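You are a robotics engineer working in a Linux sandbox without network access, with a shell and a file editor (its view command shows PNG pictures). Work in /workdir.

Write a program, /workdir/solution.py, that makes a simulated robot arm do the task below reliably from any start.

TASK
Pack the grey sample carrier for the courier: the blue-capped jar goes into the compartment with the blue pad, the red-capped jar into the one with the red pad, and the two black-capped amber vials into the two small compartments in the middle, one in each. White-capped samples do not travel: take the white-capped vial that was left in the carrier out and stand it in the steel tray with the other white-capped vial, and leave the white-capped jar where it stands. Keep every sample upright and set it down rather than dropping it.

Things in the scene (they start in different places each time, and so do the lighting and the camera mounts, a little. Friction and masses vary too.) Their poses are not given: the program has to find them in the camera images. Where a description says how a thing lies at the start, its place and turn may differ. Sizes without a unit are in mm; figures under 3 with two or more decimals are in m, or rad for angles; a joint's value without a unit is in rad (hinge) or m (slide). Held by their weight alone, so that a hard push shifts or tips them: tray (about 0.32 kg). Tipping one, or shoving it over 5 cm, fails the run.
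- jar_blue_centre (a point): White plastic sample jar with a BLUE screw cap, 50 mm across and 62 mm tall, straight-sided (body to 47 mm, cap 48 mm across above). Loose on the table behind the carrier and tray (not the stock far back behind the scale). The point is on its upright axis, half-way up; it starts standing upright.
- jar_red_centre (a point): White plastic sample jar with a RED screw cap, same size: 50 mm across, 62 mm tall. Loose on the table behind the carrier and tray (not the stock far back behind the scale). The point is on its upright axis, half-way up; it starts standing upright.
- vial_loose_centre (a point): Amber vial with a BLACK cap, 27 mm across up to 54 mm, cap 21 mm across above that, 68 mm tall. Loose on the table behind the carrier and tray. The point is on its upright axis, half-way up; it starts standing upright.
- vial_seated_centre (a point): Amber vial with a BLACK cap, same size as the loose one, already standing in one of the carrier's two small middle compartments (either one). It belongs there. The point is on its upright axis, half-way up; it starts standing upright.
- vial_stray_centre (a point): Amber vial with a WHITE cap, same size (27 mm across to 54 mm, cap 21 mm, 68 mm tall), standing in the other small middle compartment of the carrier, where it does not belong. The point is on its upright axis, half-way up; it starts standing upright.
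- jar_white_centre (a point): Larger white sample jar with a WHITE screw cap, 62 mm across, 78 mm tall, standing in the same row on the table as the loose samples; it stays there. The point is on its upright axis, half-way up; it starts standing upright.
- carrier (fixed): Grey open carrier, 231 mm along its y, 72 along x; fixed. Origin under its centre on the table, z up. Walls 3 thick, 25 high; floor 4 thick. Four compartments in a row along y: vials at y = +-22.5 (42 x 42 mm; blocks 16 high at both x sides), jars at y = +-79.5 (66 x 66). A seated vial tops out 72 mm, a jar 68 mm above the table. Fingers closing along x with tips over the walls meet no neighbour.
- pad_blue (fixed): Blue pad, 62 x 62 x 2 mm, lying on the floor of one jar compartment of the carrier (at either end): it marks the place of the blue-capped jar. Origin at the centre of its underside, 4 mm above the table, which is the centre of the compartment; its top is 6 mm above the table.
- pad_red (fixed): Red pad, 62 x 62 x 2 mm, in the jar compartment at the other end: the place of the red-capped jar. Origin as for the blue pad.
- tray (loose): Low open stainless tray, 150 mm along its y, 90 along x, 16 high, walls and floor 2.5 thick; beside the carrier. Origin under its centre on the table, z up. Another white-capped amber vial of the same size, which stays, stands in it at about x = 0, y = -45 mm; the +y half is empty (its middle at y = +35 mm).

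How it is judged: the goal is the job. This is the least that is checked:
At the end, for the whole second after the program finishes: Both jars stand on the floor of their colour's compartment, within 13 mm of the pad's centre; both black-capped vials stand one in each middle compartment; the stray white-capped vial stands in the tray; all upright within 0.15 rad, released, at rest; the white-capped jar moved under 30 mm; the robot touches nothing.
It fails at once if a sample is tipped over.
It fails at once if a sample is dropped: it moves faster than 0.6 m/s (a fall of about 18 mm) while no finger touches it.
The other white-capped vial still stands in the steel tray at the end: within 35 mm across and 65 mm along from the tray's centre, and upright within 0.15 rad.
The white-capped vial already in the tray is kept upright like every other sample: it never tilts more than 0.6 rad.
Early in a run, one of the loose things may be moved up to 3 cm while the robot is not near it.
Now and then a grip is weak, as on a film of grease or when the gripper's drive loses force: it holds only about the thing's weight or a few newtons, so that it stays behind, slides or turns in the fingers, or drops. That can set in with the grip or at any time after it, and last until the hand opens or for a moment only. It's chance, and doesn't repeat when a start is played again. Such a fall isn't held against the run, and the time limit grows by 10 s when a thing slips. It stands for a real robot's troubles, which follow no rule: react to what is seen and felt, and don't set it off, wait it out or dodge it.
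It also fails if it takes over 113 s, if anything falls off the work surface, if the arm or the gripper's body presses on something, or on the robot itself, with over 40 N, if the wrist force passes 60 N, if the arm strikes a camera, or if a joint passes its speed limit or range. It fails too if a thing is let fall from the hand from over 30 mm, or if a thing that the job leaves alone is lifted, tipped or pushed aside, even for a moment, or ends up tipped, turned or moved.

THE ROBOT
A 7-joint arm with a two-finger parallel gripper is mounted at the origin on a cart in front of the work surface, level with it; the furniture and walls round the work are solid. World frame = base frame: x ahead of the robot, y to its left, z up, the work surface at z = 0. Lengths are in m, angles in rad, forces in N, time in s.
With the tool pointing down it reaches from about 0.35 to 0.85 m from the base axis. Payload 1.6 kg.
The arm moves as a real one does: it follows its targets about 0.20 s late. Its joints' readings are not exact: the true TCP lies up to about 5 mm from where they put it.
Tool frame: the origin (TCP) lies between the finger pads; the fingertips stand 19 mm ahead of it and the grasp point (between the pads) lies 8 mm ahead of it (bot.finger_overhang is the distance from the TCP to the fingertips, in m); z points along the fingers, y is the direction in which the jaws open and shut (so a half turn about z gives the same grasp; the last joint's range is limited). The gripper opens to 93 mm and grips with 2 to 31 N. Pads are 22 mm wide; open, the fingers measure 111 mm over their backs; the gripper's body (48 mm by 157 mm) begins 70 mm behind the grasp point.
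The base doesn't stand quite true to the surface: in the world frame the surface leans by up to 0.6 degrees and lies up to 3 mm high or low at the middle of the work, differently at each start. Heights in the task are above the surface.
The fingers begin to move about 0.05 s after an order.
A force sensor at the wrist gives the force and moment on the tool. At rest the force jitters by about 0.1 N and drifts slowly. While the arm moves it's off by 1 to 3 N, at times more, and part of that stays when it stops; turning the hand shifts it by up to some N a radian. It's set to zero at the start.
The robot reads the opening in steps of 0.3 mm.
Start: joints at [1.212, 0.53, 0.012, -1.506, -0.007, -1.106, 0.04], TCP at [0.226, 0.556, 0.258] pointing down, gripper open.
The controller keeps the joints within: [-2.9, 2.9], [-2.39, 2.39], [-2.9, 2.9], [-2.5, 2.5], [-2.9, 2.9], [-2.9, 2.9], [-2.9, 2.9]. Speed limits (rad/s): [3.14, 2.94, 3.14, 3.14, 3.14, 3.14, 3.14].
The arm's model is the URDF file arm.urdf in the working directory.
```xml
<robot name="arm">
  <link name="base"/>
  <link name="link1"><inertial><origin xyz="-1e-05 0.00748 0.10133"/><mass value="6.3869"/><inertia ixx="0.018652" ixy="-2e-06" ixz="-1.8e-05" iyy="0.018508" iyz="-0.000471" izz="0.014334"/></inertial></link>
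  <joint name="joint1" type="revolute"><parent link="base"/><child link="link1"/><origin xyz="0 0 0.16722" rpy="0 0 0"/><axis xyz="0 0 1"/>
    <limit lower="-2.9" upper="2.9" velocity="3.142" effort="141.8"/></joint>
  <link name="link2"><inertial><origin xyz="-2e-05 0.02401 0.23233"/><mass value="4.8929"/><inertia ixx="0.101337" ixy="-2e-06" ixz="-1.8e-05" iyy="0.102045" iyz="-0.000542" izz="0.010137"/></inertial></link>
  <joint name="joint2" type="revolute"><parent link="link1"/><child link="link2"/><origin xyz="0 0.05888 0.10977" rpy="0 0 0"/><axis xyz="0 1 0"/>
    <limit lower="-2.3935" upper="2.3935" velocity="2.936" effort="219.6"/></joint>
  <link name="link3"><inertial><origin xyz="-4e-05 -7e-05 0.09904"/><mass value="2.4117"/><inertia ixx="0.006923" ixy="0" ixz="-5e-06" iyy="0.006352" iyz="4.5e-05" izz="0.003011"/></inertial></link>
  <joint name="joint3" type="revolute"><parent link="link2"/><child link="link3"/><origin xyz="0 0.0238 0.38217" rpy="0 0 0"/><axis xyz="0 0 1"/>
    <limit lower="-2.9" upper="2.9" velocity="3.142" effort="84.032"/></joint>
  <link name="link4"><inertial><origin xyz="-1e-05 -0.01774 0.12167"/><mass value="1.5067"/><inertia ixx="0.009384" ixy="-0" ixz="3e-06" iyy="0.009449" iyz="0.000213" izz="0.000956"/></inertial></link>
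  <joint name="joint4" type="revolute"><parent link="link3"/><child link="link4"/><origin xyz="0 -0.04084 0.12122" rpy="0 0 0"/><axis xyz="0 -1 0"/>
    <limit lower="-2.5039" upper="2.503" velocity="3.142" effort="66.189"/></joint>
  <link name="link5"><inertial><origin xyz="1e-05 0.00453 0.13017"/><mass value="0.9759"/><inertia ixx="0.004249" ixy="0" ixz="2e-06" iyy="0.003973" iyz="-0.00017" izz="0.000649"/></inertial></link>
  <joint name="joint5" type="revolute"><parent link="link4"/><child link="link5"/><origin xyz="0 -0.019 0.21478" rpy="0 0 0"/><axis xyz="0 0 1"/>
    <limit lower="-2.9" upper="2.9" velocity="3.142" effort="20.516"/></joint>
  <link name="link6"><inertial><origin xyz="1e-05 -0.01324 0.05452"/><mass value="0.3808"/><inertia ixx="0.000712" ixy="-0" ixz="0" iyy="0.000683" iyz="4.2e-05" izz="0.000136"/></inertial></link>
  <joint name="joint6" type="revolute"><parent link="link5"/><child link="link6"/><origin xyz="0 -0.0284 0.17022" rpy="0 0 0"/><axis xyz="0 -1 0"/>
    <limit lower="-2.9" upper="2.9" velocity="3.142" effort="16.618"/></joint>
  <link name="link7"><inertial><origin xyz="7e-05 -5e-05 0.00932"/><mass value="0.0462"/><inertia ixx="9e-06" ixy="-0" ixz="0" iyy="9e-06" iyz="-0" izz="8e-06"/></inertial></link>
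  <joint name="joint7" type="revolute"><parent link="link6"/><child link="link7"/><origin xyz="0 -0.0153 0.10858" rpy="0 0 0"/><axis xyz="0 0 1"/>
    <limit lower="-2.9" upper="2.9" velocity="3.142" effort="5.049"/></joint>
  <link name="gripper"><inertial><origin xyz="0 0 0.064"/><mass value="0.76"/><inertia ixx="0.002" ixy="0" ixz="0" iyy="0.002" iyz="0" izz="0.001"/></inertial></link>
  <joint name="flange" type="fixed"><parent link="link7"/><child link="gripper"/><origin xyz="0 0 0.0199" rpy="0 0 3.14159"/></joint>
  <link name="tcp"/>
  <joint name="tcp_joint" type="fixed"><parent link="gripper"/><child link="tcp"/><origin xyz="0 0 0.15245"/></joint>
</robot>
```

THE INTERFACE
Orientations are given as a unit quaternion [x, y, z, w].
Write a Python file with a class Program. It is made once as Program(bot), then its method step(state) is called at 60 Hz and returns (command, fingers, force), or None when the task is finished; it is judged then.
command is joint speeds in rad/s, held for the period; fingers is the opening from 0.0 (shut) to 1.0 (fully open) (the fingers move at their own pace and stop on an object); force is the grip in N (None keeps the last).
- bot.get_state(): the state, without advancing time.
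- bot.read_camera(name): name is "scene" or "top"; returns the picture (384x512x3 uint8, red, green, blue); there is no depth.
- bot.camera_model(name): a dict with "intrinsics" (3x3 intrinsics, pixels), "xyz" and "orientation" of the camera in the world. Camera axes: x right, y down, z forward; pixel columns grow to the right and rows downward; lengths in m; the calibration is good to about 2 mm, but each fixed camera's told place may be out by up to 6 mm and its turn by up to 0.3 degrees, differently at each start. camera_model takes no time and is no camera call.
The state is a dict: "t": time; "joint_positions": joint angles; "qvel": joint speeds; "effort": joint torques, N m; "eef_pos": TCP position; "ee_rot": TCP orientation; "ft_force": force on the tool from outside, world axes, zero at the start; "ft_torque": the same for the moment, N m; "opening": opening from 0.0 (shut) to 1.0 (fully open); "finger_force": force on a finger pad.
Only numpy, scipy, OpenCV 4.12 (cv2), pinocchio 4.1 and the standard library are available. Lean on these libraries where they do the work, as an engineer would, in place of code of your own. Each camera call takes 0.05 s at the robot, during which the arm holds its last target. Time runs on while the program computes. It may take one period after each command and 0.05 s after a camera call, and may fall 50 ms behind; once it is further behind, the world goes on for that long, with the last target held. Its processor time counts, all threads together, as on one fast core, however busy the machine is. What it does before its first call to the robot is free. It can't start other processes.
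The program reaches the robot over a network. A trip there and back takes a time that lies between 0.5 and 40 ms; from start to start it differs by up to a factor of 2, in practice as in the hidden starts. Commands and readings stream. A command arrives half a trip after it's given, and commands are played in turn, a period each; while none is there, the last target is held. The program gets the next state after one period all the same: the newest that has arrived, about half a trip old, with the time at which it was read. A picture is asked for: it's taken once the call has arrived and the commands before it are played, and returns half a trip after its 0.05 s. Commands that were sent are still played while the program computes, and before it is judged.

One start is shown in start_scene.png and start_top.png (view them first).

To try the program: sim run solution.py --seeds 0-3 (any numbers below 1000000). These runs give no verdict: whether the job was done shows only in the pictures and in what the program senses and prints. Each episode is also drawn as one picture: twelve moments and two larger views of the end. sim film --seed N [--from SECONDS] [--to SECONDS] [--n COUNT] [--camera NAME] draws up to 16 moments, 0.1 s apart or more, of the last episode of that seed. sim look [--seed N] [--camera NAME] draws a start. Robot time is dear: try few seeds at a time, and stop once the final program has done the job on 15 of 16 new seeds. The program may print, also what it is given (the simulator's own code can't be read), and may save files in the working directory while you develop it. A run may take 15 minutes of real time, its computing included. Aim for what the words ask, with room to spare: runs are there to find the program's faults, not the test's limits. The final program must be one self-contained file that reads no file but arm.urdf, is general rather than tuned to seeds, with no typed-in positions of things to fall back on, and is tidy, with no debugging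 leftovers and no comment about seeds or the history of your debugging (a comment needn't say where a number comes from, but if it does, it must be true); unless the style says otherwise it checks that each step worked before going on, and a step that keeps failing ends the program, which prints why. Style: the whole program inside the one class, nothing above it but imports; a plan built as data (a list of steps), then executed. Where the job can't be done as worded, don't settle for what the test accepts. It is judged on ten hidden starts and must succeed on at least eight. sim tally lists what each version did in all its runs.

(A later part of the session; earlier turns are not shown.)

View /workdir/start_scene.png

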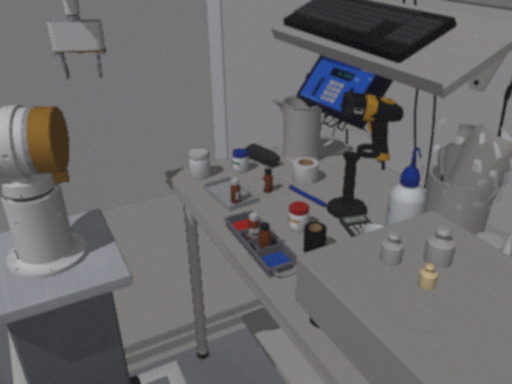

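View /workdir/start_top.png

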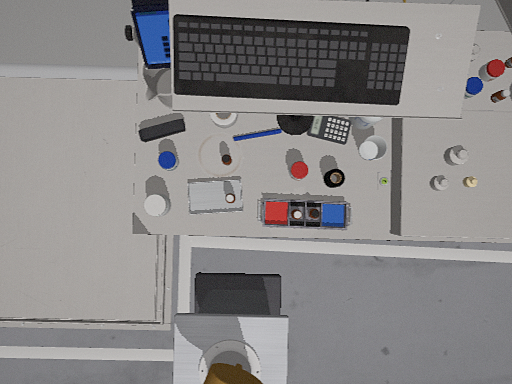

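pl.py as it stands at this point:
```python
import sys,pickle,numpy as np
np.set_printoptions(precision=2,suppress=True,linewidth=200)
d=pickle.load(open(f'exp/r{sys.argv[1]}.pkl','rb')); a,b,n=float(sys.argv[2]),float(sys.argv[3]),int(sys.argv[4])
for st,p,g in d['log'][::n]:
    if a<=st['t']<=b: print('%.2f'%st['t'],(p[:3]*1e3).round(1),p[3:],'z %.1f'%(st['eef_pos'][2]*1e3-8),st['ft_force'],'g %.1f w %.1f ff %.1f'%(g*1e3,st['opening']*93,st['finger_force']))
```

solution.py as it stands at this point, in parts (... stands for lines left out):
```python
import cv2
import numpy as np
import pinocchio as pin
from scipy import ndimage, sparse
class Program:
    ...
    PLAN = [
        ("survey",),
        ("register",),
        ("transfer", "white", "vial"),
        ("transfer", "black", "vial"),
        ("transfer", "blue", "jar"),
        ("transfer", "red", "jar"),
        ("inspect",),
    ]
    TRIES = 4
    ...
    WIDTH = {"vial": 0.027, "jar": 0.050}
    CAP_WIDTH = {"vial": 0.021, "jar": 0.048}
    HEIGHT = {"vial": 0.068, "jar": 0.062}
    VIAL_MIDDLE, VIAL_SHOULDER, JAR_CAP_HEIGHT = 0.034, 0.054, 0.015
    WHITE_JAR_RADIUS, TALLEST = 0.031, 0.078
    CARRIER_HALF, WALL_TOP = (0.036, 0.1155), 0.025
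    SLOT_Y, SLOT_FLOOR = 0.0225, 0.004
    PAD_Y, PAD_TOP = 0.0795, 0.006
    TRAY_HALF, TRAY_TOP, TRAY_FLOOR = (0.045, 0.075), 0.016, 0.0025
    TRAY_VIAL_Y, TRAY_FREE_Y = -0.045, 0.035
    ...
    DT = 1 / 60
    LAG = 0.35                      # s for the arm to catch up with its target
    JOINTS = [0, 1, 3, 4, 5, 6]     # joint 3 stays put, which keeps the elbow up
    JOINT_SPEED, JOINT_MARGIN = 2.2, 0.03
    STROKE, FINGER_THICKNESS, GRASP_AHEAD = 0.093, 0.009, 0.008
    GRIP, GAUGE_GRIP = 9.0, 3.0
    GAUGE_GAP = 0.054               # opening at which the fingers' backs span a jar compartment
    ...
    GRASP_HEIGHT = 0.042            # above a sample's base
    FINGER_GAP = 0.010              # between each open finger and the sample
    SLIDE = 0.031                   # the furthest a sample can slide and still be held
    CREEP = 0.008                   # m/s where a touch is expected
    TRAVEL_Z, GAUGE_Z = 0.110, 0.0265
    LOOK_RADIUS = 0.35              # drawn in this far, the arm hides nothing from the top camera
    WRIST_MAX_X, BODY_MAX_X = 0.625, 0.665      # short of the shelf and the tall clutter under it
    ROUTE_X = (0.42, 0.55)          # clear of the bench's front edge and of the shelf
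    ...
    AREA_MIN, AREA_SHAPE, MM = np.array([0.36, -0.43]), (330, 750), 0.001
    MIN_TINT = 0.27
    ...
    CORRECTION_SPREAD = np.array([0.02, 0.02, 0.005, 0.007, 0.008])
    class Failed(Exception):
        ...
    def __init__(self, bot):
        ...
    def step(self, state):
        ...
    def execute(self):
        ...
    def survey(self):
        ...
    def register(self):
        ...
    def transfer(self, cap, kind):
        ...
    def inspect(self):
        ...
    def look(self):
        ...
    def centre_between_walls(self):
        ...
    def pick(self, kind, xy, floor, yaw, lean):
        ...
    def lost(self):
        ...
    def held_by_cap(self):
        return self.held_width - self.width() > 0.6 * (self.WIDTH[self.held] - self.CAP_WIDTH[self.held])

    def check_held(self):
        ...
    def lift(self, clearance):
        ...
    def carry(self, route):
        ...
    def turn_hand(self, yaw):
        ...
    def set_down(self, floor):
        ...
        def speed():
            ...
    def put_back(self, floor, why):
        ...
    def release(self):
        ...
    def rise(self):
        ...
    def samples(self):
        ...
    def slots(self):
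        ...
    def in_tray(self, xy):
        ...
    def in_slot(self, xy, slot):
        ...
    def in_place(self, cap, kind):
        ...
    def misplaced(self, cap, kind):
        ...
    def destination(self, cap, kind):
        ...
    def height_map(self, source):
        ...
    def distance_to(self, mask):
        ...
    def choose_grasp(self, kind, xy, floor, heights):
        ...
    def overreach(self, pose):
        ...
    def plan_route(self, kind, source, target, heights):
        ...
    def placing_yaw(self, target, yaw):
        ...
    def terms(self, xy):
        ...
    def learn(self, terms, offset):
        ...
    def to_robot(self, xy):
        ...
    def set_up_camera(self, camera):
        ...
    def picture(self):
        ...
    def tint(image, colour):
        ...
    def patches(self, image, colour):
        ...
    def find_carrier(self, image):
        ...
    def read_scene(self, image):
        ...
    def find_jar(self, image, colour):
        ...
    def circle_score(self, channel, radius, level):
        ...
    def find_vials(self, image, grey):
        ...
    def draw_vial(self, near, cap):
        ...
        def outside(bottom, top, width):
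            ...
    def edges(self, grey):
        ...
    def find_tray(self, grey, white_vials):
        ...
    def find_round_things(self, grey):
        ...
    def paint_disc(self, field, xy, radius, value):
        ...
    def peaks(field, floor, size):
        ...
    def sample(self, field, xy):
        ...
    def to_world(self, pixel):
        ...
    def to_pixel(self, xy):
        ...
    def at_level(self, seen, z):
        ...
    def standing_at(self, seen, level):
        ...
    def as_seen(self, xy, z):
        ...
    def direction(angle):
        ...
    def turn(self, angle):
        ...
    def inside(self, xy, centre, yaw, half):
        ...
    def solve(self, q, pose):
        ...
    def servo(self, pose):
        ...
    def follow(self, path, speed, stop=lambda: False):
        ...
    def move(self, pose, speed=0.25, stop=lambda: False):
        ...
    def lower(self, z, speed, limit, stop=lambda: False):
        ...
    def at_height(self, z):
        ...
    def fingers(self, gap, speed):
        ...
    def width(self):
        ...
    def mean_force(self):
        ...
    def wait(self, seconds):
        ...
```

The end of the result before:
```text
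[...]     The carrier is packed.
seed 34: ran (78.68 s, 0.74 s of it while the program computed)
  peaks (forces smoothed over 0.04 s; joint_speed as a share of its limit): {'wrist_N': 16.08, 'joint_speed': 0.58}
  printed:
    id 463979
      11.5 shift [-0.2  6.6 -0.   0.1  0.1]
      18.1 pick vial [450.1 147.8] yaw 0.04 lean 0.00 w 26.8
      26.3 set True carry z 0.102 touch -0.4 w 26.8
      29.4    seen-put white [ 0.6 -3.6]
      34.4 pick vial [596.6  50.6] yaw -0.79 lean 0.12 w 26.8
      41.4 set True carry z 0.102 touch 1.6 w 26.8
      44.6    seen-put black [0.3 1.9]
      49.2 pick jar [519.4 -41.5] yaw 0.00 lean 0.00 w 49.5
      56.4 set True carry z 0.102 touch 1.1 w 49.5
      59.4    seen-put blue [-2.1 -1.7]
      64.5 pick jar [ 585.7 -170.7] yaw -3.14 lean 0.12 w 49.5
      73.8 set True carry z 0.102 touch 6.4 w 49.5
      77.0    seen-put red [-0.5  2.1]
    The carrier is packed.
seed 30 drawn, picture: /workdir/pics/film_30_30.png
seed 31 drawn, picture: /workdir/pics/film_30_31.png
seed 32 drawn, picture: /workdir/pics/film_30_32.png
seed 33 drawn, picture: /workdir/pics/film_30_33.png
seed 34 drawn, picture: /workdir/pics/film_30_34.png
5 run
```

```bash
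cd /workdir; python3 pl.py 416798 68 75.7 15; python3 pl.py 463979 64.3 73.9 18; cat solution.py
```

View /workdir/pics/film_30_30.png

```text
68.11 [502.6 228.2  42. ] [0. 0.] z 42.6 [-0.53  0.24  1.51] g 42.0 w 49.5 ff 9.0
68.36 [502.6 228.2  54.4] [0. 0.] z 42.6 [-0.12  0.23 -1.48] g 42.0 w 49.5 ff 9.0
68.61 [502.6 228.2  83.6] [0. 0.] z 55.7 [-0.54  0.85 -1.17] g 42.0 w 49.5 ff 9.0
68.86 [502.6 228.2 117.9] [0. 0.] z 86.0 [ 0.3  -0.03 -1.8 ] g 42.0 w 49.5 ff 9.0
69.11 [502.6 228.2 145.5] [0. 0.] z 119.4 [-0.41  0.15 -2.1 ] g 42.0 w 49.5 ff 9.0
69.36 [502.6 228.2 155. ] [0. 0.] z 145.5 [-0.43  0.55 -1.67] g 42.0 w 49.5 ff 9.0
69.61 [502.3 227.2 155. ] [0. 0.] z 154.3 [-0.68  0.14 -1.51] g 42.0 w 49.5 ff 9.0
69.86 [498.7 212.6 155. ] [0. 0.] z 155.2 [-0.21  0.36 -0.95] g 42.0 w 49.5 ff 9.0
70.11 [496.6 183.5 155. ] [0. 0.] z 155.4 [-0.77  0.62 -1.61] g 42.0 w 49.5 ff 9.0
70.36 [487.3 145.7 155. ] [0. 0.] z 155.5 [-0.69  0.35 -2.3 ] g 42.0 w 49.5 ff 9.0
70.61 [469.6 104.7 155. ] [0. 0.] z 155.3 [-0.13 -0.08 -1.47] g 42.0 w 49.5 ff 9.0
70.86 [470.  59. 155.] [0. 0.] z 156.0 [-0.52  0.5  -1.2 ] g 42.0 w 49.5 ff 9.0
71.11 [477.9  17.1 155. ] [0. 0.] z 156.1 [ 0.03 -0.99 -0.45] g 42.0 w 49.5 ff 9.0
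71.36 [456.5 -10.  155. ] [0. 0.] z 155.5 [ 0.77 -0.77 -0.52] g 42.0 w 49.5 ff 9.0
71.61 [433.3 -15.8 155. ] [0. 0.] z 155.5 [-0.5  -1.16 -1.3 ] g 42.0 w 49.5 ff 9.0
71.86 [425.2 -16.2 155. ] [0. 0.] z 155.8 [-1.41 -0.26 -0.91] g 42.0 w 49.5 ff 9.0
72.11 [425.2 -16.2 155. ] [0.02 0.  ] z 155.4 [-0.52  0.2  -1.15] g 42.0 w 49.5 ff 9.0
72.36 [425.2 -16.2 142.4] [0.02 0.  ] z 154.9 [-0.27  0.31 -1.03] g 42.0 w 49.5 ff 9.0
72.61 [425.2 -16.2 114. ] [0.02 0.  ] z 141.1 [-0.25 -0.43 -0.99] g 42.0 w 49.5 ff 9.0
72.86 [425.2 -16.2  90.5] [0.02 0.  ] z 112.9 [ 0.17  0.77 -0.89] g 42.0 w 49.5 ff 9.0
73.11 [425.2 -16.2  87. ] [0.02 0.  ] z 91.4 [-0.1  -0.05 -1.5 ] g 42.0 w 49.5 ff 9.0
73.36 [425.2 -16.2  84.8] [0.02 0.  ] z 88.2 [-0.31  0.25 -1.2 ] g 42.0 w 49.5 ff 9.0
73.61 [425.2 -16.2  79.3] [0.02 0.  ] z 85.2 [-0.65  0.46 -1.07] g 42.0 w 49.5 ff 9.0
73.86 [425.2 -16.2  73.8] [0.02 0.  ] z 79.4 [-0.89  0.61 -1.37] g 42.0 w 49.5 ff 9.0
74.11 [425.2 -16.2  68.3] [0.02 0.  ] z 74.0 [-0.38  0.24 -0.7 ] g 42.0 w 49.5 ff 9.0
74.36 [425.2 -16.2  62.8] [0.02 0.  ] z 68.5 [-0.46  0.14 -1.06] g 42.0 w 49.5 ff 9.0
74.61 [425.2 -16.2  57.3] [0.02 0.  ] z 63.0 [-0.87 -0.49 -1.12] g 42.0 w 49.5 ff 9.0
74.86 [425.2 -16.2  55.1] [0.02 0.  ] z 57.8 [-0.28 -0.15 -0.79] g 42.0 w 49.5 ff 9.0
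75.11 [425.2 -16.2  53.1] [0.02 0.  ] z 55.5 [-0.91 -0.11 -1.54] g 42.0 w 49.5 ff 9.0
75.36 [425.2 -16.2  53.3] [0.02 0.  ] z 54.1 [-2.75  0.66 17.52] g 42.0 w 49.5 ff 9.0
75.61 [425.2 -16.2  53.3] [0.02 0.  ] z 54.1 [-2.85  0.49 17.16] g 42.0 w 49.5 ff 9.0
64.38 [ 585.7 -170.7   42. ] [-3.14  0.12] z 42.3 [0.57 0.45 1.17] g 42.0 w 49.5 ff 9.0
64.67 [ 585.7 -170.7   53.2] [-3.14  0.12] z 42.3 [1.47 0.19 0.12] g 42.0 w 49.5 ff 9.0
64.97 [ 585.7 -170.7   85.9] [-3.14  0.12] z 60.2 [ 0.85  0.23 -2.98] g 42.0 w 49.5 ff 9.0
65.28 [ 585.7 -170.7  102. ] [-3.14  0.12] z 92.1 [ 0.42  0.31 -1.01] g 42.0 w 49.5 ff 9.0
65.58 [ 582.9 -170.7  102. ] [-3.14  0.12] z 101.2 [ 0.85  0.49 -1.81] g 42.0 w 49.5 ff 9.0
65.88 [ 559.5 -167.6  102. ] [-3.14  0.12] z 101.6 [ 1.45  0.44 -2.16] g 42.0 w 49.5 ff 9.0
66.17 [ 526.1 -143.1  102. ] [-3.14  0.12] z 102.3 [ 0.96 -0.45 -1.19] g 42.0 w 49.5 ff 9.0
66.47 [ 489.  -106.4  102. ] [-3.14  0.12] z 102.5 [ 2.16  0.86 -0.72] g 42.0 w 49.5 ff 9.0
66.78 [456.1 -63.1 102. ] [-3.14  0.12] z 102.6 [ 0.87  0.04 -1.18] g 42.0 w 49.5 ff 9.0
67.08 [449.8 -13.7 102. ] [-3.14  0.12] z 102.9 [-0.07 -0.57 -2.  ] g 42.0 w 49.5 ff 9.0
67.38 [449.9  23.8 102. ] [-3.14  0.12] z 102.8 [ 1.49  1.17 -2.23] g 42.0 w 49.5 ff 9.0
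67.67 [450.8  41.2 102. ] [-3.14  0.12] z 102.3 [ 0.95  0.08 -2.12] g 42.0 w 49.5 ff 9.0
67.97 [450.8  41.6 102. ] [-3.05  0.12] z 102.0 [ 0.81  0.14 -1.58] g 42.0 w 49.5 ff 9.0
68.28 [450.8  41.6 102. ] [-2.72  0.12] z 101.7 [ 0.81 -0.25 -0.82] g 42.0 w 49.5 ff 9.0
68.58 [450.8  41.6 102. ] [-2.23  0.12] z 101.8 [-0.05  1.04 -2.05] g 42.0 w 49.5 ff 9.0
68.88 [450.8  41.6 102. ] [-1.91  0.12] z 102.0 [ 0.88  0.21 -1.36] g 42.0 w 49.5 ff 9.0
69.17 [450.8  41.6 102. ] [-1.62  0.12] z 101.9 [ 1.33  0.44 -1.86] g 42.0 w 49.5 ff 9.0
69.47 [450.8  41.6 102. ] [-1.32  0.12] z 101.4 [-0.22  0.14 -1.23] g 42.0 w 49.5 ff 9.0
69.78 [450.8  41.6 102. ] [-1.03  0.12] z 102.0 [ 0.15  0.92 -2.37] g 42.0 w 49.5 ff 9.0
70.08 [450.8  41.6 102. ] [-0.7   0.12] z 102.1 [-0.1   1.29 -1.19] g 42.0 w 49.5 ff 9.0
70.38 [450.8  41.6 102. ] [-0.26  0.12] z 102.2 [ 0.71  0.61 -1.16] g 42.0 w 49.5 ff 9.0
70.67 [450.8  41.6 102. ] [0.   0.12] z 102.0 [ 0.54  0.13 -2.51] g 42.0 w 49.5 ff 9.0
70.97 [450.8  41.6  97.3] [0.04 0.12] z 102.0 [-0.    0.2  -1.66] g 42.0 w 49.5 ff 9.0
71.28 [450.8  41.6  87. ] [0.04 0.12] z 93.8 [ 0.53  0.68 -0.69] g 42.0 w 49.5 ff 9.0
71.58 [450.8  41.6  85.5] [0.04 0.12] z 87.2 [ 0.41  0.45 -1.3 ] g 42.0 w 49.5 ff 9.0
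71.88 [450.8  41.6  78.9] [0.04 0.12] z 84.4 [ 0.38  0.44 -1.51] g 42.0 w 49.5 ff 9.0
72.17 [450.8  41.6  72.3] [0.04 0.12] z 77.5 [ 0.11  0.67 -1.49] g 42.0 w 49.5 ff 9.0
72.47 [450.8  41.6  65.7] [0.04 0.12] z 70.9 [ 0.17  0.04 -1.2 ] g 42.0 w 49.5 ff 9.0
72.78 [450.8  41.6  59.1] [0.04 0.12] z 64.3 [ 0.42  0.45 -1.59] g 42.0 w 49.5 ff 9.0
73.08 [450.8  41.6  55.3] [0.04 0.12] z 57.9 [ 0.59  0.16 -1.76] g 42.0 w 49.5 ff 9.0
73.38 [450.8  41.6  52.9] [0.04 0.12] z 55.0 [ 0.28  0.58 -1.34] g 42.0 w 49.5 ff 9.0
73.67 [450.8  41.6  53.4] [0.04 0.12] z 54.1 [ 0.1  -0.23  9.66] g 42.0 w 49.5 ff 9.0
import cv2
import numpy as np
import pinocchio as pin
from scipy import ndimage, sparse


class Program:
    """Packs the sample carrier.

    The top camera finds everything; its placement error is removed by gauging a jar
    compartment with the fingers. Each step of PLAN is a generator of joint speeds that
    raises Failed when its own check fails. Hand positions are those of the grasp point.
    """

    PLAN = [
        ("survey",),
        ("register",),
        ("transfer", "white", "vial"),
        ("transfer", "black", "vial"),
        ("transfer", "blue", "jar"),
        ("transfer", "red", "jar"),
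        ("inspect",),
    ]
    TRIES = 4

    # Things (m)
    WIDTH = {"vial": 0.027, "jar": 0.050}
    CAP_WIDTH = {"vial": 0.021, "jar": 0.048}
    HEIGHT = {"vial": 0.068, "jar": 0.062}
    VIAL_MIDDLE, VIAL_SHOULDER, JAR_CAP_HEIGHT = 0.034, 0.054, 0.015
    WHITE_JAR_RADIUS, TALLEST = 0.031, 0.078
    CARRIER_HALF, WALL_TOP = (0.036, 0.1155), 0.025
    SLOT_Y, SLOT_FLOOR = 0.0225, 0.004
    PAD_Y, PAD_TOP = 0.0795, 0.006
    TRAY_HALF, TRAY_TOP, TRAY_FLOOR = (0.045, 0.075), 0.016, 0.0025
    TRAY_VIAL_Y, TRAY_FREE_Y = -0.045, 0.035

    # Robot
    DT = 1 / 60
    LAG = 0.35                      # s for the arm to catch up with its target
    JOINTS = [0, 1, 3, 4, 5, 6]     # joint 3 stays put, which keeps the elbow up
    JOINT_SPEED, JOINT_MARGIN = 2.2, 0.03
    STROKE, FINGER_THICKNESS, GRASP_AHEAD = 0.093, 0.009, 0.008
    GRIP, GAUGE_GRIP = 9.0, 3.0
    GAUGE_GAP = 0.054               # opening at which the fingers' backs span a jar compartment

    # Motion (m)
    GRASP_HEIGHT = 0.042            # above a sample's base
    FINGER_GAP = 0.010              # between each open finger and the sample
    SLIDE = 0.031                   # the furthest a sample can slide and still be held
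    CREEP = 0.008                   # m/s where a touch is expected
    TRAVEL_Z, GAUGE_Z = 0.110, 0.0265
    LOOK_RADIUS = 0.35              # drawn in this far, the arm hides nothing from the top camera
    WRIST_MAX_X, BODY_MAX_X = 0.625, 0.665      # short of the shelf and the tall clutter under it
    ROUTE_X = (0.42, 0.55)          # clear of the bench's front edge and of the shelf

    # The searched part of the bench, resampled at one pixel per mm: rows along x, columns along y
    AREA_MIN, AREA_SHAPE, MM = np.array([0.36, -0.43]), (330, 750), 0.001
    MIN_TINT = 0.27

    # Expected size of each term that corrects camera xy to robot xy: shift (2), turn, scale, stretch in y
    CORRECTION_SPREAD = np.array([0.02, 0.02, 0.005, 0.007, 0.008])

    class Failed(Exception):
        pass

    def __init__(self, bot):
        cv2.setNumThreads(1)
        self.model = pin.buildModelFromUrdf("arm.urdf")
        tcp = self.model.frames[self.model.getFrameId("tcp")]
        grasp = tcp.placement * pin.SE3(np.eye(3), np.array([0, 0, self.GRASP_AHEAD]))
        self.frame = self.model.addFrame(pin.Frame("grasp", tcp.parentJoint, grasp, pin.FrameType.OP_FRAME))
        self.data = self.model.createData()

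        self.bot = bot
        self.set_up_camera(bot.camera_model("top"))
        self.equations = np.c_[np.diag(self.MM / self.CORRECTION_SPREAD), np.zeros(5)]
        self.correction = np.zeros(5)
        self.scene = None           # what the last look showed, while it is still valid

        self.state = bot.get_state()
        self.q = np.array(self.state["joint_positions"], float)
        pin.framesForwardKinematics(self.model, self.data, self.q)
        hand = self.data.oMf[self.frame]
        self.pose = np.r_[hand.translation, np.arctan2(hand.rotation[1, 1], hand.rotation[0, 1]), 0.0]
        self.gap, self.force = self.STROKE, self.GRIP
        self.held, self.held_width = None, 0.0      # the kind of sample in the hand, and the opening it gave
        self.script = self.execute()

    def step(self, state):
        self.state = state
        speeds = next(self.script, None)
        return None if speeds is None else (speeds, self.gap / self.STROKE, self.force)

    def execute(self):
        for name, *args in self.PLAN:
            label = " ".join([name, *args])
            for _ in range(self.TRIES):
                try:
                    yield from getattr(self, name)(*args)
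                    break
                except self.Failed as reason:
                    print(f"{self.state['t']:.1f} s, {label}: {reason}")
                    self.scene = None
                    if self.held:
                        print("Stopped with the sample still in the hand.")
                        return
            else:
                print(f"Stopped: '{label}' failed {self.TRIES} times.")
                return
        print("The carrier is packed.")

    # ------------------------------------------------------------------ steps

    def survey(self):
        """Find the carrier, which is fixed, while both of its pads are still bare."""
        yield from self.wait(0.1)
        self.carrier = self.find_carrier(self.picture())

    def register(self):
        """Measure the camera's offset by gauging the walls of the jar compartment nearer the middle."""
        _, yaw, pads = self.carrier
        seen = min(pads.values(), key=lambda pad: abs(pad[1]))
        self.gap, self.force = 0.0, self.GAUGE_GRIP
        yield from self.rise()
        yield from self.move([*seen, self.TRAVEL_Z, yaw, 0], speed=0.35)
        yield from self.move(self.at_height(self.GAUGE_Z + 0.025))
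        if (yield from self.lower(self.GAUGE_Z, lambda: 0.025, 4.0)):
            raise self.Failed("the fingers met something on the way into the compartment")
        yield from self.centre_between_walls()
        yield from self.move(self.pose - [0, 0, 0, np.pi / 2, 0])
        yield from self.centre_between_walls()
        self.learn(self.terms(seen), self.pose[:2] - seen)

    def transfer(self, cap, kind):
        """Take one sample to its place, and see that it stands there."""
        yield from self.look()
        if self.in_place(cap, kind):
            return
        source, source_floor = self.misplaced(cap, kind)
        target, target_floor, target_yaw = self.destination(cap, kind)
        heights = self.height_map(source)
        yaw, lean = self.choose_grasp(kind, source, source_floor, heights)
        route, clearance = self.plan_route(kind, source, target, heights)
        route = self.to_robot(route)
        self.scene = None

        yield from self.pick(kind, route[0], source_floor, yaw, lean)
        yield from self.lift(clearance)
        if self.held_by_cap():
            yield from self.put_back(source_floor, "it slid down to its cap")
        yield from self.carry(route)
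        yield from self.turn_hand(self.placing_yaw(target, target_yaw))
        if not (yield from self.set_down(target_floor)):
            yield from self.lift(clearance)
            yield from self.turn_hand(yaw)
            yield from self.carry(route[::-1])
            yield from self.put_back(source_floor, "it landed too high, perhaps on a wall")
        carried_over = np.outer(self.direction(self.pose[3] + np.pi / 2), self.direction(yaw + np.pi / 2))
        yield from self.release()
        yield from self.look()
        if not self.in_place(cap, kind):
            raise self.Failed("it is not seen standing in its place")

        # The jaws centred the sample one way; the other way, its offset at the pick was carried over.
        landed = min(self.scene[cap], key=lambda xy: np.linalg.norm(xy - target))
        if kind == "vial" and np.linalg.norm(landed - target) < 0.01:
            self.learn(self.terms(landed) - carried_over @ self.terms(source),
                       route[-1] - landed - carried_over @ (route[0] - source))

    def inspect(self):
        """See that every sample is still in its place, and put right any that is not."""
        for cap, kind in self.samples():
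            yield from self.transfer(cap, kind)

    # ------------------------------------------------------------------ handling

    def look(self):
        """Draw the arm in and read the scene; a second try in a row moves the arm's shadow first."""
        if self.scene is not None:
            return
        yield from self.rise()
        bearing = np.arctan2(self.pose[1], self.pose[0])
        if np.linalg.norm(self.pose[:2]) > self.LOOK_RADIUS + self.MM:
            bearings = [bearing]
        else:
            bearings = np.linspace(bearing, 0.75 if bearing < 0.4 else 0.0, 12)
        parked = [[*self.LOOK_RADIUS * self.direction(angle), self.TRAVEL_Z, -np.pi / 2, 0] for angle in bearings]
        yield from self.follow(np.array([self.pose, *parked]), speed=0.25)
        yield from self.wait(self.LAG)
        self.scene = self.read_scene(self.picture())

    def centre_between_walls(self):
        """Open the fingers against one wall and then the opposite one; move to the middle."""
        axis = self.direction(self.pose[3])
        walls = {}
        for _ in range(4):
            yield from self.wait(self.LAG)
            rest = yield from self.mean_force()
            yield from self.fingers(self.GAUGE_GAP + 0.008, 0.12)
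            gap, push = self.width(), ((yield from self.mean_force()) - rest)[:2] @ axis
            here = self.pose[:2] @ axis
            yield from self.fingers(0.0, 0.3)
            if gap > self.GAUGE_GAP + 0.005:
                raise self.Failed("the fingers found no compartment wall")
            if gap > self.GAUGE_GAP - 0.003 and abs(push) < self.GAUGE_GRIP:
                return      # both fingers touched, so the hand is in the middle
< truncated lines 271-493 >
...apply_along_axis(lambda point: point + self.terms(point) @ self.correction, -1, xy)

    # ------------------------------------------------------------------ vision

    def set_up_camera(self, camera):
        self.eye = np.array(camera["xyz"], float)
        rotation = pin.Quaternion(np.array(camera["orientation"], float)).matrix()
        self.grid = self.to_world(np.moveaxis(np.indices(self.AREA_SHAPE), 0, -1))
        rays = (np.dstack([self.grid, np.zeros(self.AREA_SHAPE)]) - self.eye) @ rotation @ camera["intrinsics"].T
        self.warp = np.float32(rays[..., :2] / rays[..., 2:])

    def picture(self):
        """The bench from above, scaled so that its darkest part is 0 and its surface 1."""
        frame = np.mean([self.bot.read_camera("top") for _ in range(2)], axis=0, dtype=np.float32)
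        image = cv2.remap(frame, self.warp, None, cv2.INTER_CUBIC)
        some = image[::4, ::4].reshape(-1, 3)
        black, bench = np.percentile(some, [1, 55], axis=0).astype(np.float32)
        return (image - black) / (bench - black)

    @staticmethod
    def tint(image, colour):
        """How red or blue each pixel is: 0 for grey, about 0.6 for a cap or a pad, in light or shade."""
        own, opposite = (0, 2) if colour == "red" else (2, 0)
        return (image[..., own] - (image[..., 1] + image[..., opposite]) / 2) / np.maximum(image[..., own], 0.5)

    def patches(self, image, colour):
        """A mask of the broad red or blue areas: pads and jar caps."""
        return cv2.morphologyEx(np.uint8(self.tint(image, colour) > self.MIN_TINT), cv2.MORPH_OPEN,
                                cv2.getStructuringElement(cv2.MORPH_ELLIPSE, (27, 27)))

    def find_carrier(self, image):
        """Centre, turn and pad positions."""
        pads = {}
        for colour in ("blue", "red"):
            contours = cv2.findContours(self.patches(image, colour), cv2.RETR_EXTERNAL, cv2.CHAIN_APPROX_SIMPLE)[0]
            squares = [contour for contour in contours if 53 ** 2 < cv2.contourArea(contour) < 70 ** 2]
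            if len(squares) != 1:
                raise self.Failed(f"{len(squares)} {colour} pads are seen")
            xy = self.at_level(self.to_world(cv2.minAreaRect(squares[0])[0][::-1]), self.PAD_TOP)
            slant = (xy - self.eye[:2]) / self.eye[2]
            hidden = np.maximum(np.abs(slant) * (self.WALL_TOP - self.PAD_TOP) - 0.002, 0)    # by the near wall
            pads[colour] = xy - np.sign(slant) * hidden / 2
        centre, span = (pads["blue"] + pads["red"]) / 2, pads["blue"] - pads["red"]
        if abs(np.linalg.norm(span) - 2 * self.PAD_Y) > 0.008:
            raise self.Failed("the pads are not the right distance apart")
        span *= self.PAD_Y / np.linalg.norm(span)
        return centre, np.arctan(-span[0] / span[1]), {"blue": centre + span, "red": centre - span}

    def read_scene(self, image):
        """Upright samples by cap colour, the tray, and the obstacles: round things and dark ones."""
        grey = image.mean(2)
        scene = self.find_vials(image, grey)
        for colour in ("blue", "red"):
            scene[colour] = self.find_jar(image, colour)
        scene["tray"] = self.find_tray(grey, scene["white"])
        samples = [(xy, kind) for cap, kind in self.samples() for xy in scene[cap]]
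        scene["round"] = [spot for spot in self.find_round_things(grey)
                         if all(np.linalg.norm(spot - xy) > 0.03 for xy, _ in samples)]
        dark = cv2.morphologyEx(np.uint8(grey < 0.36), cv2.MORPH_OPEN, np.ones((7, 7), np.uint8))
        for xy, kind in samples:
            for level in (0.0, self.HEIGHT[kind]):
                self.paint_disc(dark, self.as_seen(xy, level), self.WIDTH[kind] / 2 + 0.005, 0)
        scene["dark"] = dark > 0
        return scene

    def find_jar(self, image, colour):
        """The best cap-sized circle round a patch of the colour, as a list of one or none."""
        tint = self.tint(image, colour)
        level = self.HEIGHT["jar"] - self.JAR_CAP_HEIGHT / 2
        score = self.circle_score(tint, self.CAP_WIDTH["jar"] / 2, level)
        score *= cv2.blur(np.float32(tint > self.MIN_TINT), (29, 29)) > 0.95
        if score.max() < 0.5:
            return []
        return [self.standing_at(self.to_world(np.unravel_index(score.argmax(), score.shape)), level)]

    def circle_score(self, channel, radius, level):
        """At each pixel, how well the edges round it trace a circle that lies at the given height."""
        offsets = np.indices((77, 77)) - 38.0
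        radius *= self.eye[2] / (self.eye[2] - level) / self.MM
        ring = np.exp(-((np.hypot(*offsets) - radius) / 1.5) ** 2)
        kernels = ring / ring.sum() * self.direction(2 * np.arctan2(offsets[1], offsets[0]))
        edges = self.edges(channel)
        return sum(cv2.filter2D(edges[..., i], -1, np.float32(kernels[i])) for i in range(2))

    def find_vials(self, image, grey):
        """Match a drawing of an upright vial, with either cap, round each dark amber spot."""
        amber = np.clip(image[..., 0] - image[..., 2], 0, 0.35) * (grey < 0.6) * (image[..., 0] < 0.65)
        amber *= cv2.dilate(self.patches(image, "red"), np.ones((7, 7), np.uint8)) == 0
        channels = [np.pad(channel, 40, "edge") for channel in (np.clip(grey, 0.1, 1.1), amber)]
        matches = []
        for row, column in self.peaks(cv2.GaussianBlur(amber, (0, 0), 6), 0.022, 21):
            near = self.to_world((row, column))
            for cap in ("white", "black"):
                *drawings, mask = self.draw_vial(near, cap)
                scores = np.mean([cv2.matchTemplate(channel[row:row + 81, column:column + 81], drawing,
                                                    cv2.TM_CCOEFF_NORMED, mask=mask)
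                                  for channel, drawing in zip(channels, drawings)], axis=0)
                scores[~(np.abs(scores) <= 1)] = 0      # a flat patch has no correlation
                seen = near + (np.array(np.unravel_index(scores.argmax(), scores.shape)) - len(scores) // 2) * self.MM
                matches.append((scores.max(), cap, self.standing_at(seen, self.VIAL_MIDDLE)))
        vials = {"white": [], "black": []}
        for score, cap, xy in sorted(matches, key=lambda match: -match[0]):
            apart = all(np.linalg.norm(xy - other) > 0.022 for other in vials["white"] + vials["black"])
            if score > 0.58 and apart and len(vials[cap]) < 2:
                vials[cap].append(xy)
        return vials

    def draw_vial(self, near, cap):
        """Grey, amber and mask images of a vial whose middle is seen at near."""
        slant = (near - self.eye[:2]) / self.eye[2] / self.MM
        offsets = np.moveaxis(np.indices((51, 51)), 0, -1) - 25.0

        def outside(bottom, top, width):
            levels = np.linspace(bottom, top, 4)
            gaps = [np.linalg.norm(offsets - slant * (z - self.VIAL_MIDDLE), axis=2)
                    - width / 2 / self.MM * (1 + z / self.eye[2]) for z in levels]
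            return np.min(gaps, axis=0)

        body_edge = outside(0, self.VIAL_SHOULDER, self.WIDTH["vial"])
        cap_edge = outside(self.VIAL_SHOULDER + 0.005, self.HEIGHT["vial"], self.CAP_WIDTH["vial"])
        on_cap = np.clip(0.5 - cap_edge / 3, 0, 1)
        on_body = np.clip(0.5 - body_edge / 3, 0, 1) * (1 - on_cap)
        grey = 0.15 * on_body + (1.1 if cap == "white" else 0.15) * on_cap + 0.8 * (1 - on_body - on_cap)
        return np.float32([grey, on_body, np.minimum(body_edge, cap_edge) < 5])

    def edges(self, grey):
        """Edge direction as a doubled angle (so either polarity counts), with capped strength."""
        gradient = cv2.Sobel(grey, cv2.CV_32F, 0, 1, ksize=3) + 1j * cv2.Sobel(grey, cv2.CV_32F, 1, 0, ksize=3)
        doubled = gradient ** 2
        doubled = cv2.GaussianBlur(np.dstack([doubled.real, doubled.imag]), (0, 0), 1.5)
        return doubled / (np.linalg.norm(doubled, axis=2, keepdims=True) + 0.02)

    def find_tray(self, grey, white_vials):
        """Centre and turn of the rim that best fits round one of the white-capped vials."""
        edges = cv2.GaussianBlur(self.edges(grey), (0, 0), 1.5)
        half = np.subtract(self.TRAY_HALF, 0.001)
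        along = np.linspace(-0.95, 0.95, 16)
        rim = np.array([(side, a) for side in (-1, 1) for a in along] + [(a, side) for side in (-1, 1) for a in along]) * half
        facing = np.repeat([1, -1], 2 * len(along))
        nudges = np.mgrid[-0.02:0.021:0.002, -0.02:0.021:0.002].reshape(2, -1).T
        fits = []
        for vial in white_vials:
            if self.inside(vial, *self.carrier[:2], self.CARRIER_HALF):
                continue
            for yaw in np.arange(-0.5, 0.51, 0.025):
                centres = vial + (nudges - [0, self.TRAY_VIAL_Y]) @ self.turn(yaw).T
                points = self.as_seen(centres[:, None] + rim @ self.turn(yaw).T, self.TRAY_TOP * 0.7)
                scores = (self.sample(edges, points) @ self.direction(2 * yaw) * facing).mean(1)
                fits.append((scores.max(), centres[scores.argmax()], yaw))
        score, centre, yaw = max(fits, key=lambda fit: fit[0], default=(0, None, None))
        if score < 0.35:
            raise self.Failed("the tray is not seen")
        return centre, yaw

    def find_round_things(self, grey):
        """Everything whose top is a circle about the size of the white jar's."""
        score = self.circle_score(grey, self.WHITE_JAR_RADIUS, self.TALLEST)
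        score *= ~self.inside(self.grid, *self.carrier[:2], self.CARRIER_HALF)
        return [self.at_level(self.to_world(pixel), self.TALLEST) for pixel in self.peaks(score, 0.55, 41)]

    def paint_disc(self, field, xy, radius, value):
        cv2.circle(field, np.rint(self.to_pixel(xy))[::-1].astype(int).tolist(), round(radius / self.MM), value, -1)

    @staticmethod
    def peaks(field, floor, size):
        return np.argwhere((field > floor) & (field == cv2.dilate(field, np.ones((size, size), np.uint8))))

    def sample(self, field, xy):
        pixel = np.clip(np.rint(self.to_pixel(xy)).astype(int), 0, np.subtract(self.AREA_SHAPE, 1))
        return field[pixel[..., 0], pixel[..., 1]]

    def to_world(self, pixel):
        return self.AREA_MIN + np.asarray(pixel) * self.MM

    def to_pixel(self, xy):
        return (xy - self.AREA_MIN) / self.MM

    def at_level(self, seen, z):
        """Where a point at height z is, given the spot of bench that it hides."""
        return self.eye[:2] + (seen - self.eye[:2]) * (1 - z / self.eye[2])

    def standing_at(self, seen, level):
        """Where a sample stands, given where the point at level on its axis is seen."""
        in_carrier = self.inside(self.at_level(seen, level), *self.carrier[:2], self.CARRIER_HALF)
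        return self.at_level(seen, level + in_carrier * self.SLOT_FLOOR)

    def as_seen(self, xy, z):
        return self.eye[:2] + (xy - self.eye[:2]) / (1 - z / self.eye[2])

    # ------------------------------------------------------------------ geometry

    @staticmethod
    def direction(angle):
        return np.array([np.cos(angle), np.sin(angle)])

    def turn(self, angle):
        return np.c_[self.direction(angle), self.direction(angle + np.pi / 2)]

    def inside(self, xy, centre, yaw, half):
        return np.all(np.abs((xy - centre) @ self.turn(yaw)) < half, axis=-1)

    # ------------------------------------------------------------------ motion
    # A pose is (x, y, z, yaw, lean): the jaws open along yaw, and the hand leans about that axis.

    def solve(self, q, pose):
        down = np.array([[0, 1, 0], [1, 0, 0], [0, 0, -1.0]])
        rotation = pin.rpy.rpyToMatrix(pose[4], 0, pose[3]) @ down
        q = q.copy()
        for _ in range(2):
            jacobian = pin.computeFrameJacobian(self.model, self.data, q, self.frame, pin.LOCAL_WORLD_ALIGNED)
            hand = pin.updateFramePlacement(self.model, self.data, self.frame)
            error = np.r_[pose[:3] - hand.translation, pin.log3(rotation @ hand.rotation.T)]
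            q[self.JOINTS] += np.linalg.solve(jacobian[:, self.JOINTS], error)
        return q

    def servo(self, pose):
        """Joint speeds that bring the target to a nearby pose, over as many periods as they need."""
        q = self.solve(self.q, pose)
        if np.any(np.abs(q) > self.model.upperPositionLimit - self.JOINT_MARGIN):
            raise self.Failed("the pose is out of the arm's reach")
        change = q - self.q
        periods = int(np.abs(change).max() / (self.JOINT_SPEED * self.DT)) + 1
        self.q, self.pose = q, pose
        for _ in range(periods):
            yield change / (periods * self.DT)

    def follow(self, path, speed, stop=lambda: False):
        """Run along a list of poses, starting and ending gently, at the given mean speed."""
        steps = np.diff(path, axis=0)
        times = np.maximum(np.linalg.norm(steps[:, :3], axis=1) / speed, np.abs(steps[:, 3:]).max(1) / 1.5)
        times = np.r_[0, np.cumsum(times)]
        if times[-1] < 1e-4:
            return
        for u in np.linspace(0, 1, int((times[-1] + 0.3) / self.DT))[1:]:
            if stop():
                return
            time = times[-1] * u * u * (3 - 2 * u)
            yield from self.servo(np.array([np.interp(time, times, column) for column in path.T]))

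    def move(self, pose, speed=0.25, stop=lambda: False):
        yield from self.follow(np.array([self.pose, pose]), speed, stop)

    def lower(self, z, speed, limit, stop=lambda: False):
        """Go straight down to z at speed(); if the tool is pushed up on the way, halt and return the height."""
        yield from self.wait(0.2)
        rest = (yield from self.mean_force())[2]
        settling = self.LAG
        while settling > 0 and not stop():
            if self.state["ft_force"][2] - rest > limit:
                height = self.state["eef_pos"][2] - self.GRASP_AHEAD
                yield from self.servo(self.at_height(max(self.pose[2], height - self.MM)))
                yield from self.wait(self.LAG)
                return height
            if self.pose[2] <= z:
                settling -= self.DT
            yield from self.servo(self.at_height(max(z, self.pose[2] - speed() * self.DT)))
        return None

    def at_height(self, z):
        return np.r_[self.pose[:2], z, self.pose[3:]]

    def fingers(self, gap, speed):
        start = self.width()
        for self.gap in np.linspace(start, gap, int(abs(gap - start) / (speed * self.DT)) + 2):
            yield np.zeros(7)
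        yield from self.wait(0.25)

    def width(self):
        return self.state["opening"] * self.STROKE

    def mean_force(self):
        readings = []
        for _ in range(5):
            readings.append(self.state["ft_force"])
            yield np.zeros(7)
        return np.mean(readings, axis=0)

    def wait(self, seconds):
        for _ in range(round(seconds / self.DT)):
            yield np.zeros(7)
```

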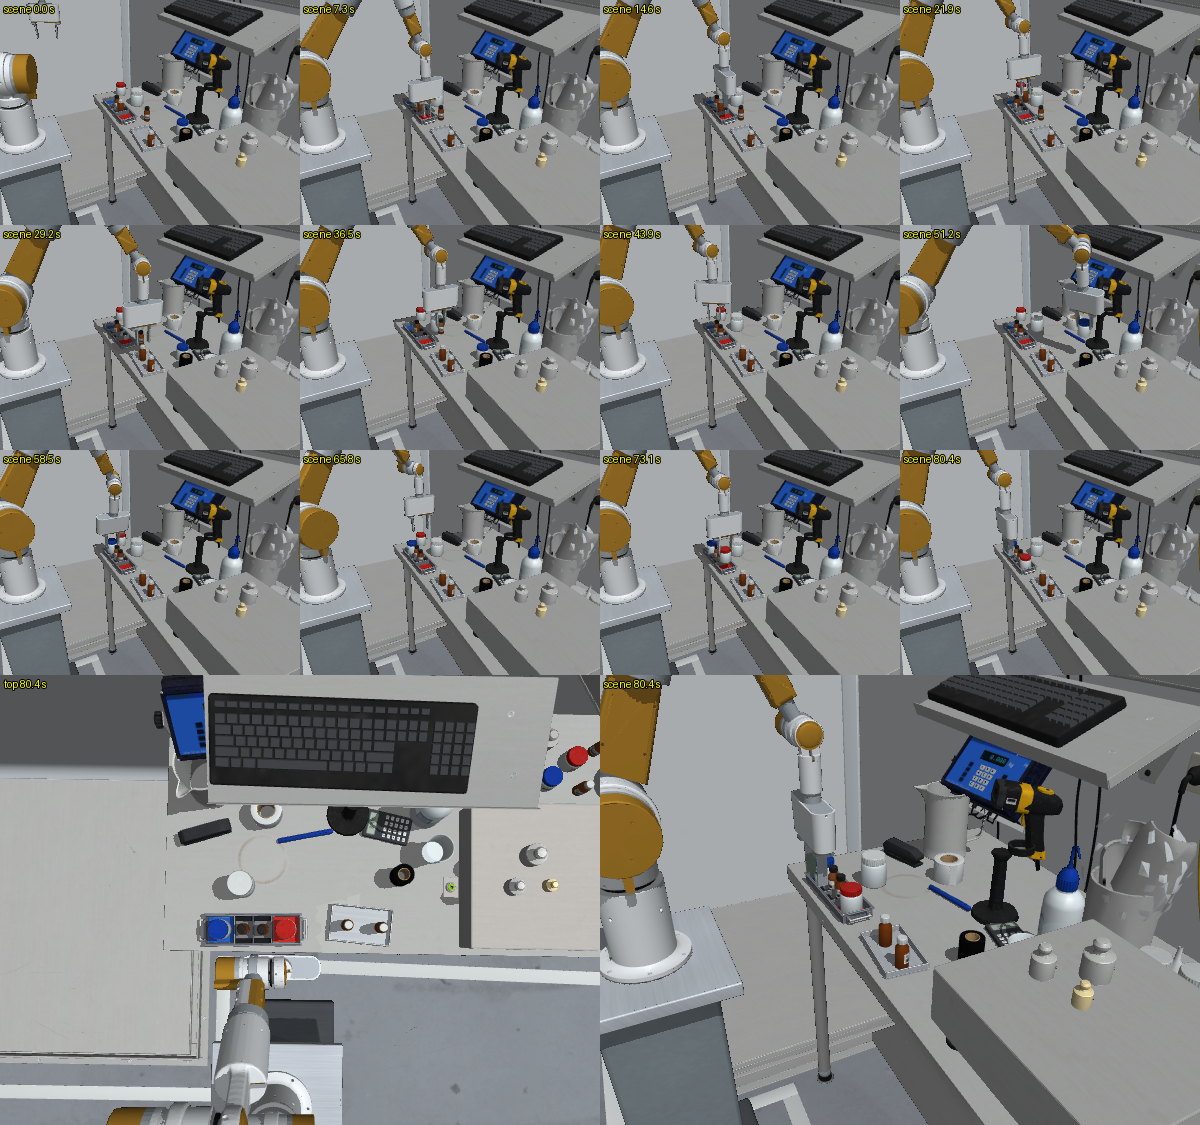

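```bash
cd /workdir; python3 - <<'E'
exec(open('ed.py').read())
rep('''                yield from self.wait(self.LAG)
                return height
''','''                yield from self.wait(self.LAG - 0.1)
                if (yield from self.mean_force())[2] - rest > limit:    # still there at rest, so not sensor noise
                    return height
''')
rep("> 0.6 * (self.WIDTH[self.held] - self.CAP_WIDTH[self.held])","> (self.WIDTH[self.held] - self.CAP_WIDTH[self.held]) / 2")
rep('''        for self.gap in np.linspace(start, gap, int(abs(gap - start) / (speed * self.DT)) + 2):
''','''        for target in np.linspace(start, gap, int(abs(gap - start) / (speed * self.DT)) + 2):
            self.gap = target
''')
rep('''find_round_things(grey)
                         if''','''find_round_things(grey)
                          if''')
rep('''        rim = np.array([(side, a) for side in (-1, 1) for a in along] + [(a, side) for side in (-1, 1) for a in along]) * half
''','''        sides = np.array([(side, share) for side in (-1, 1) for share in along])
        rim = np.vstack([sides, sides[:, ::-1]]) * half
''')
rep("    def edges(self, grey):","    @staticmethod\n    def edges(channel):")
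rep("cv2.Sobel(grey, cv2.CV_32F, 0, 1, ksize=3) + 1j * cv2.Sobel(grey, cv2.CV_32F, 1, 0, ksize=3)","cv2.Sobel(channel, cv2.CV_32F, 0, 1) + 1j * cv2.Sobel(channel, cv2.CV_32F, 1, 0)")
rep('''gauging a jar
    compartment with the fingers. Each step of PLAN is a generator of joint speeds that
    raises Failed when its own check fails. Hand positions are those of the grasp point.''','''gauging a jar
    compartment with the fingers, and refined from where each vial lands. Each step of PLAN
    is a generator of joint speeds that raises Failed when its own check fails. Hand
    positions are those of the grasp point.''')
s=s.replace("self.sample(","self.value_at(").replace("def sample(self","def value_at(self")
save()
open('fault.py','w').write(open('dev.py').read()+'''
Dev=Program
class Program(Dev):
    n=0; c=0; r=0
    def set_down(s,floor):
        ok=yield from super().set_down(floor); s.n+=1
        return ok and s.n!=2
    def read_scene(s,im):
        s.r+=1
        if s.r==2: raise s.Failed('injected vision failure')
        return super().read_scene(im)
''')
E
sim run fault.py --seeds 35
```

```text
seed 35: ran (102.17 s, 0.97 s of it while the program computed)
  peaks (forces smoothed over 0.04 s; joint_speed as a share of its limit): {'wrist_N': 17.52, 'joint_speed': 0.62}
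  printed:
    id 457358
      9.7 shift [0. 0. 0. 0. 0.]
      16.3 pick vial [ 431.7 -280.8] yaw 0.11 lean 0.00 w 26.8
      24.7 set True carry z 0.102 touch 2.4 w 26.8
    27.8 s, transfer white vial: injected vision failure
      29.4    seen-put white [1.5 5.8]
      34.7 pick vial [579.9 -39.5] yaw 0.00 lean 0.00 w 26.8
      42.6 set True carry z 0.102 touch -0.2 w 26.8
      50.5 set True carry z 0.102 touch 0.3 w 26.8
    51.1 s, transfer black vial: it landed too high, perhaps on a wall, so it was put back for a fresh grip
      53.6    seen-put black [2.9 0. ]
      58.2 pick vial [582.8 -39.5] yaw 0.00 lean 0.00 w 26.8
      66.2 set True carry z 0.102 touch -0.2 w 26.8
      69.3    seen-put black [ 2.2 -2.5]
      74.3 pick jar [547. 116.] yaw 0.00 lean 0.00 w 49.7
      82.1 set True carry z 0.102 touch -0.4 w 49.7
      85.2    seen-put blue [-0.4 -1.8]
      89.3 pick jar [ 497.3 -168. ] yaw -0.52 lean 0.00 w 49.7
      97.4 set True carry z 0.155 touch -0.5 w 49.7
      100.5    seen-put red [-0.9 -1.8]
    The carrier is packed.
seed 35 drawn, picture: /workdir/pics/film_31_35.png
1 run
```

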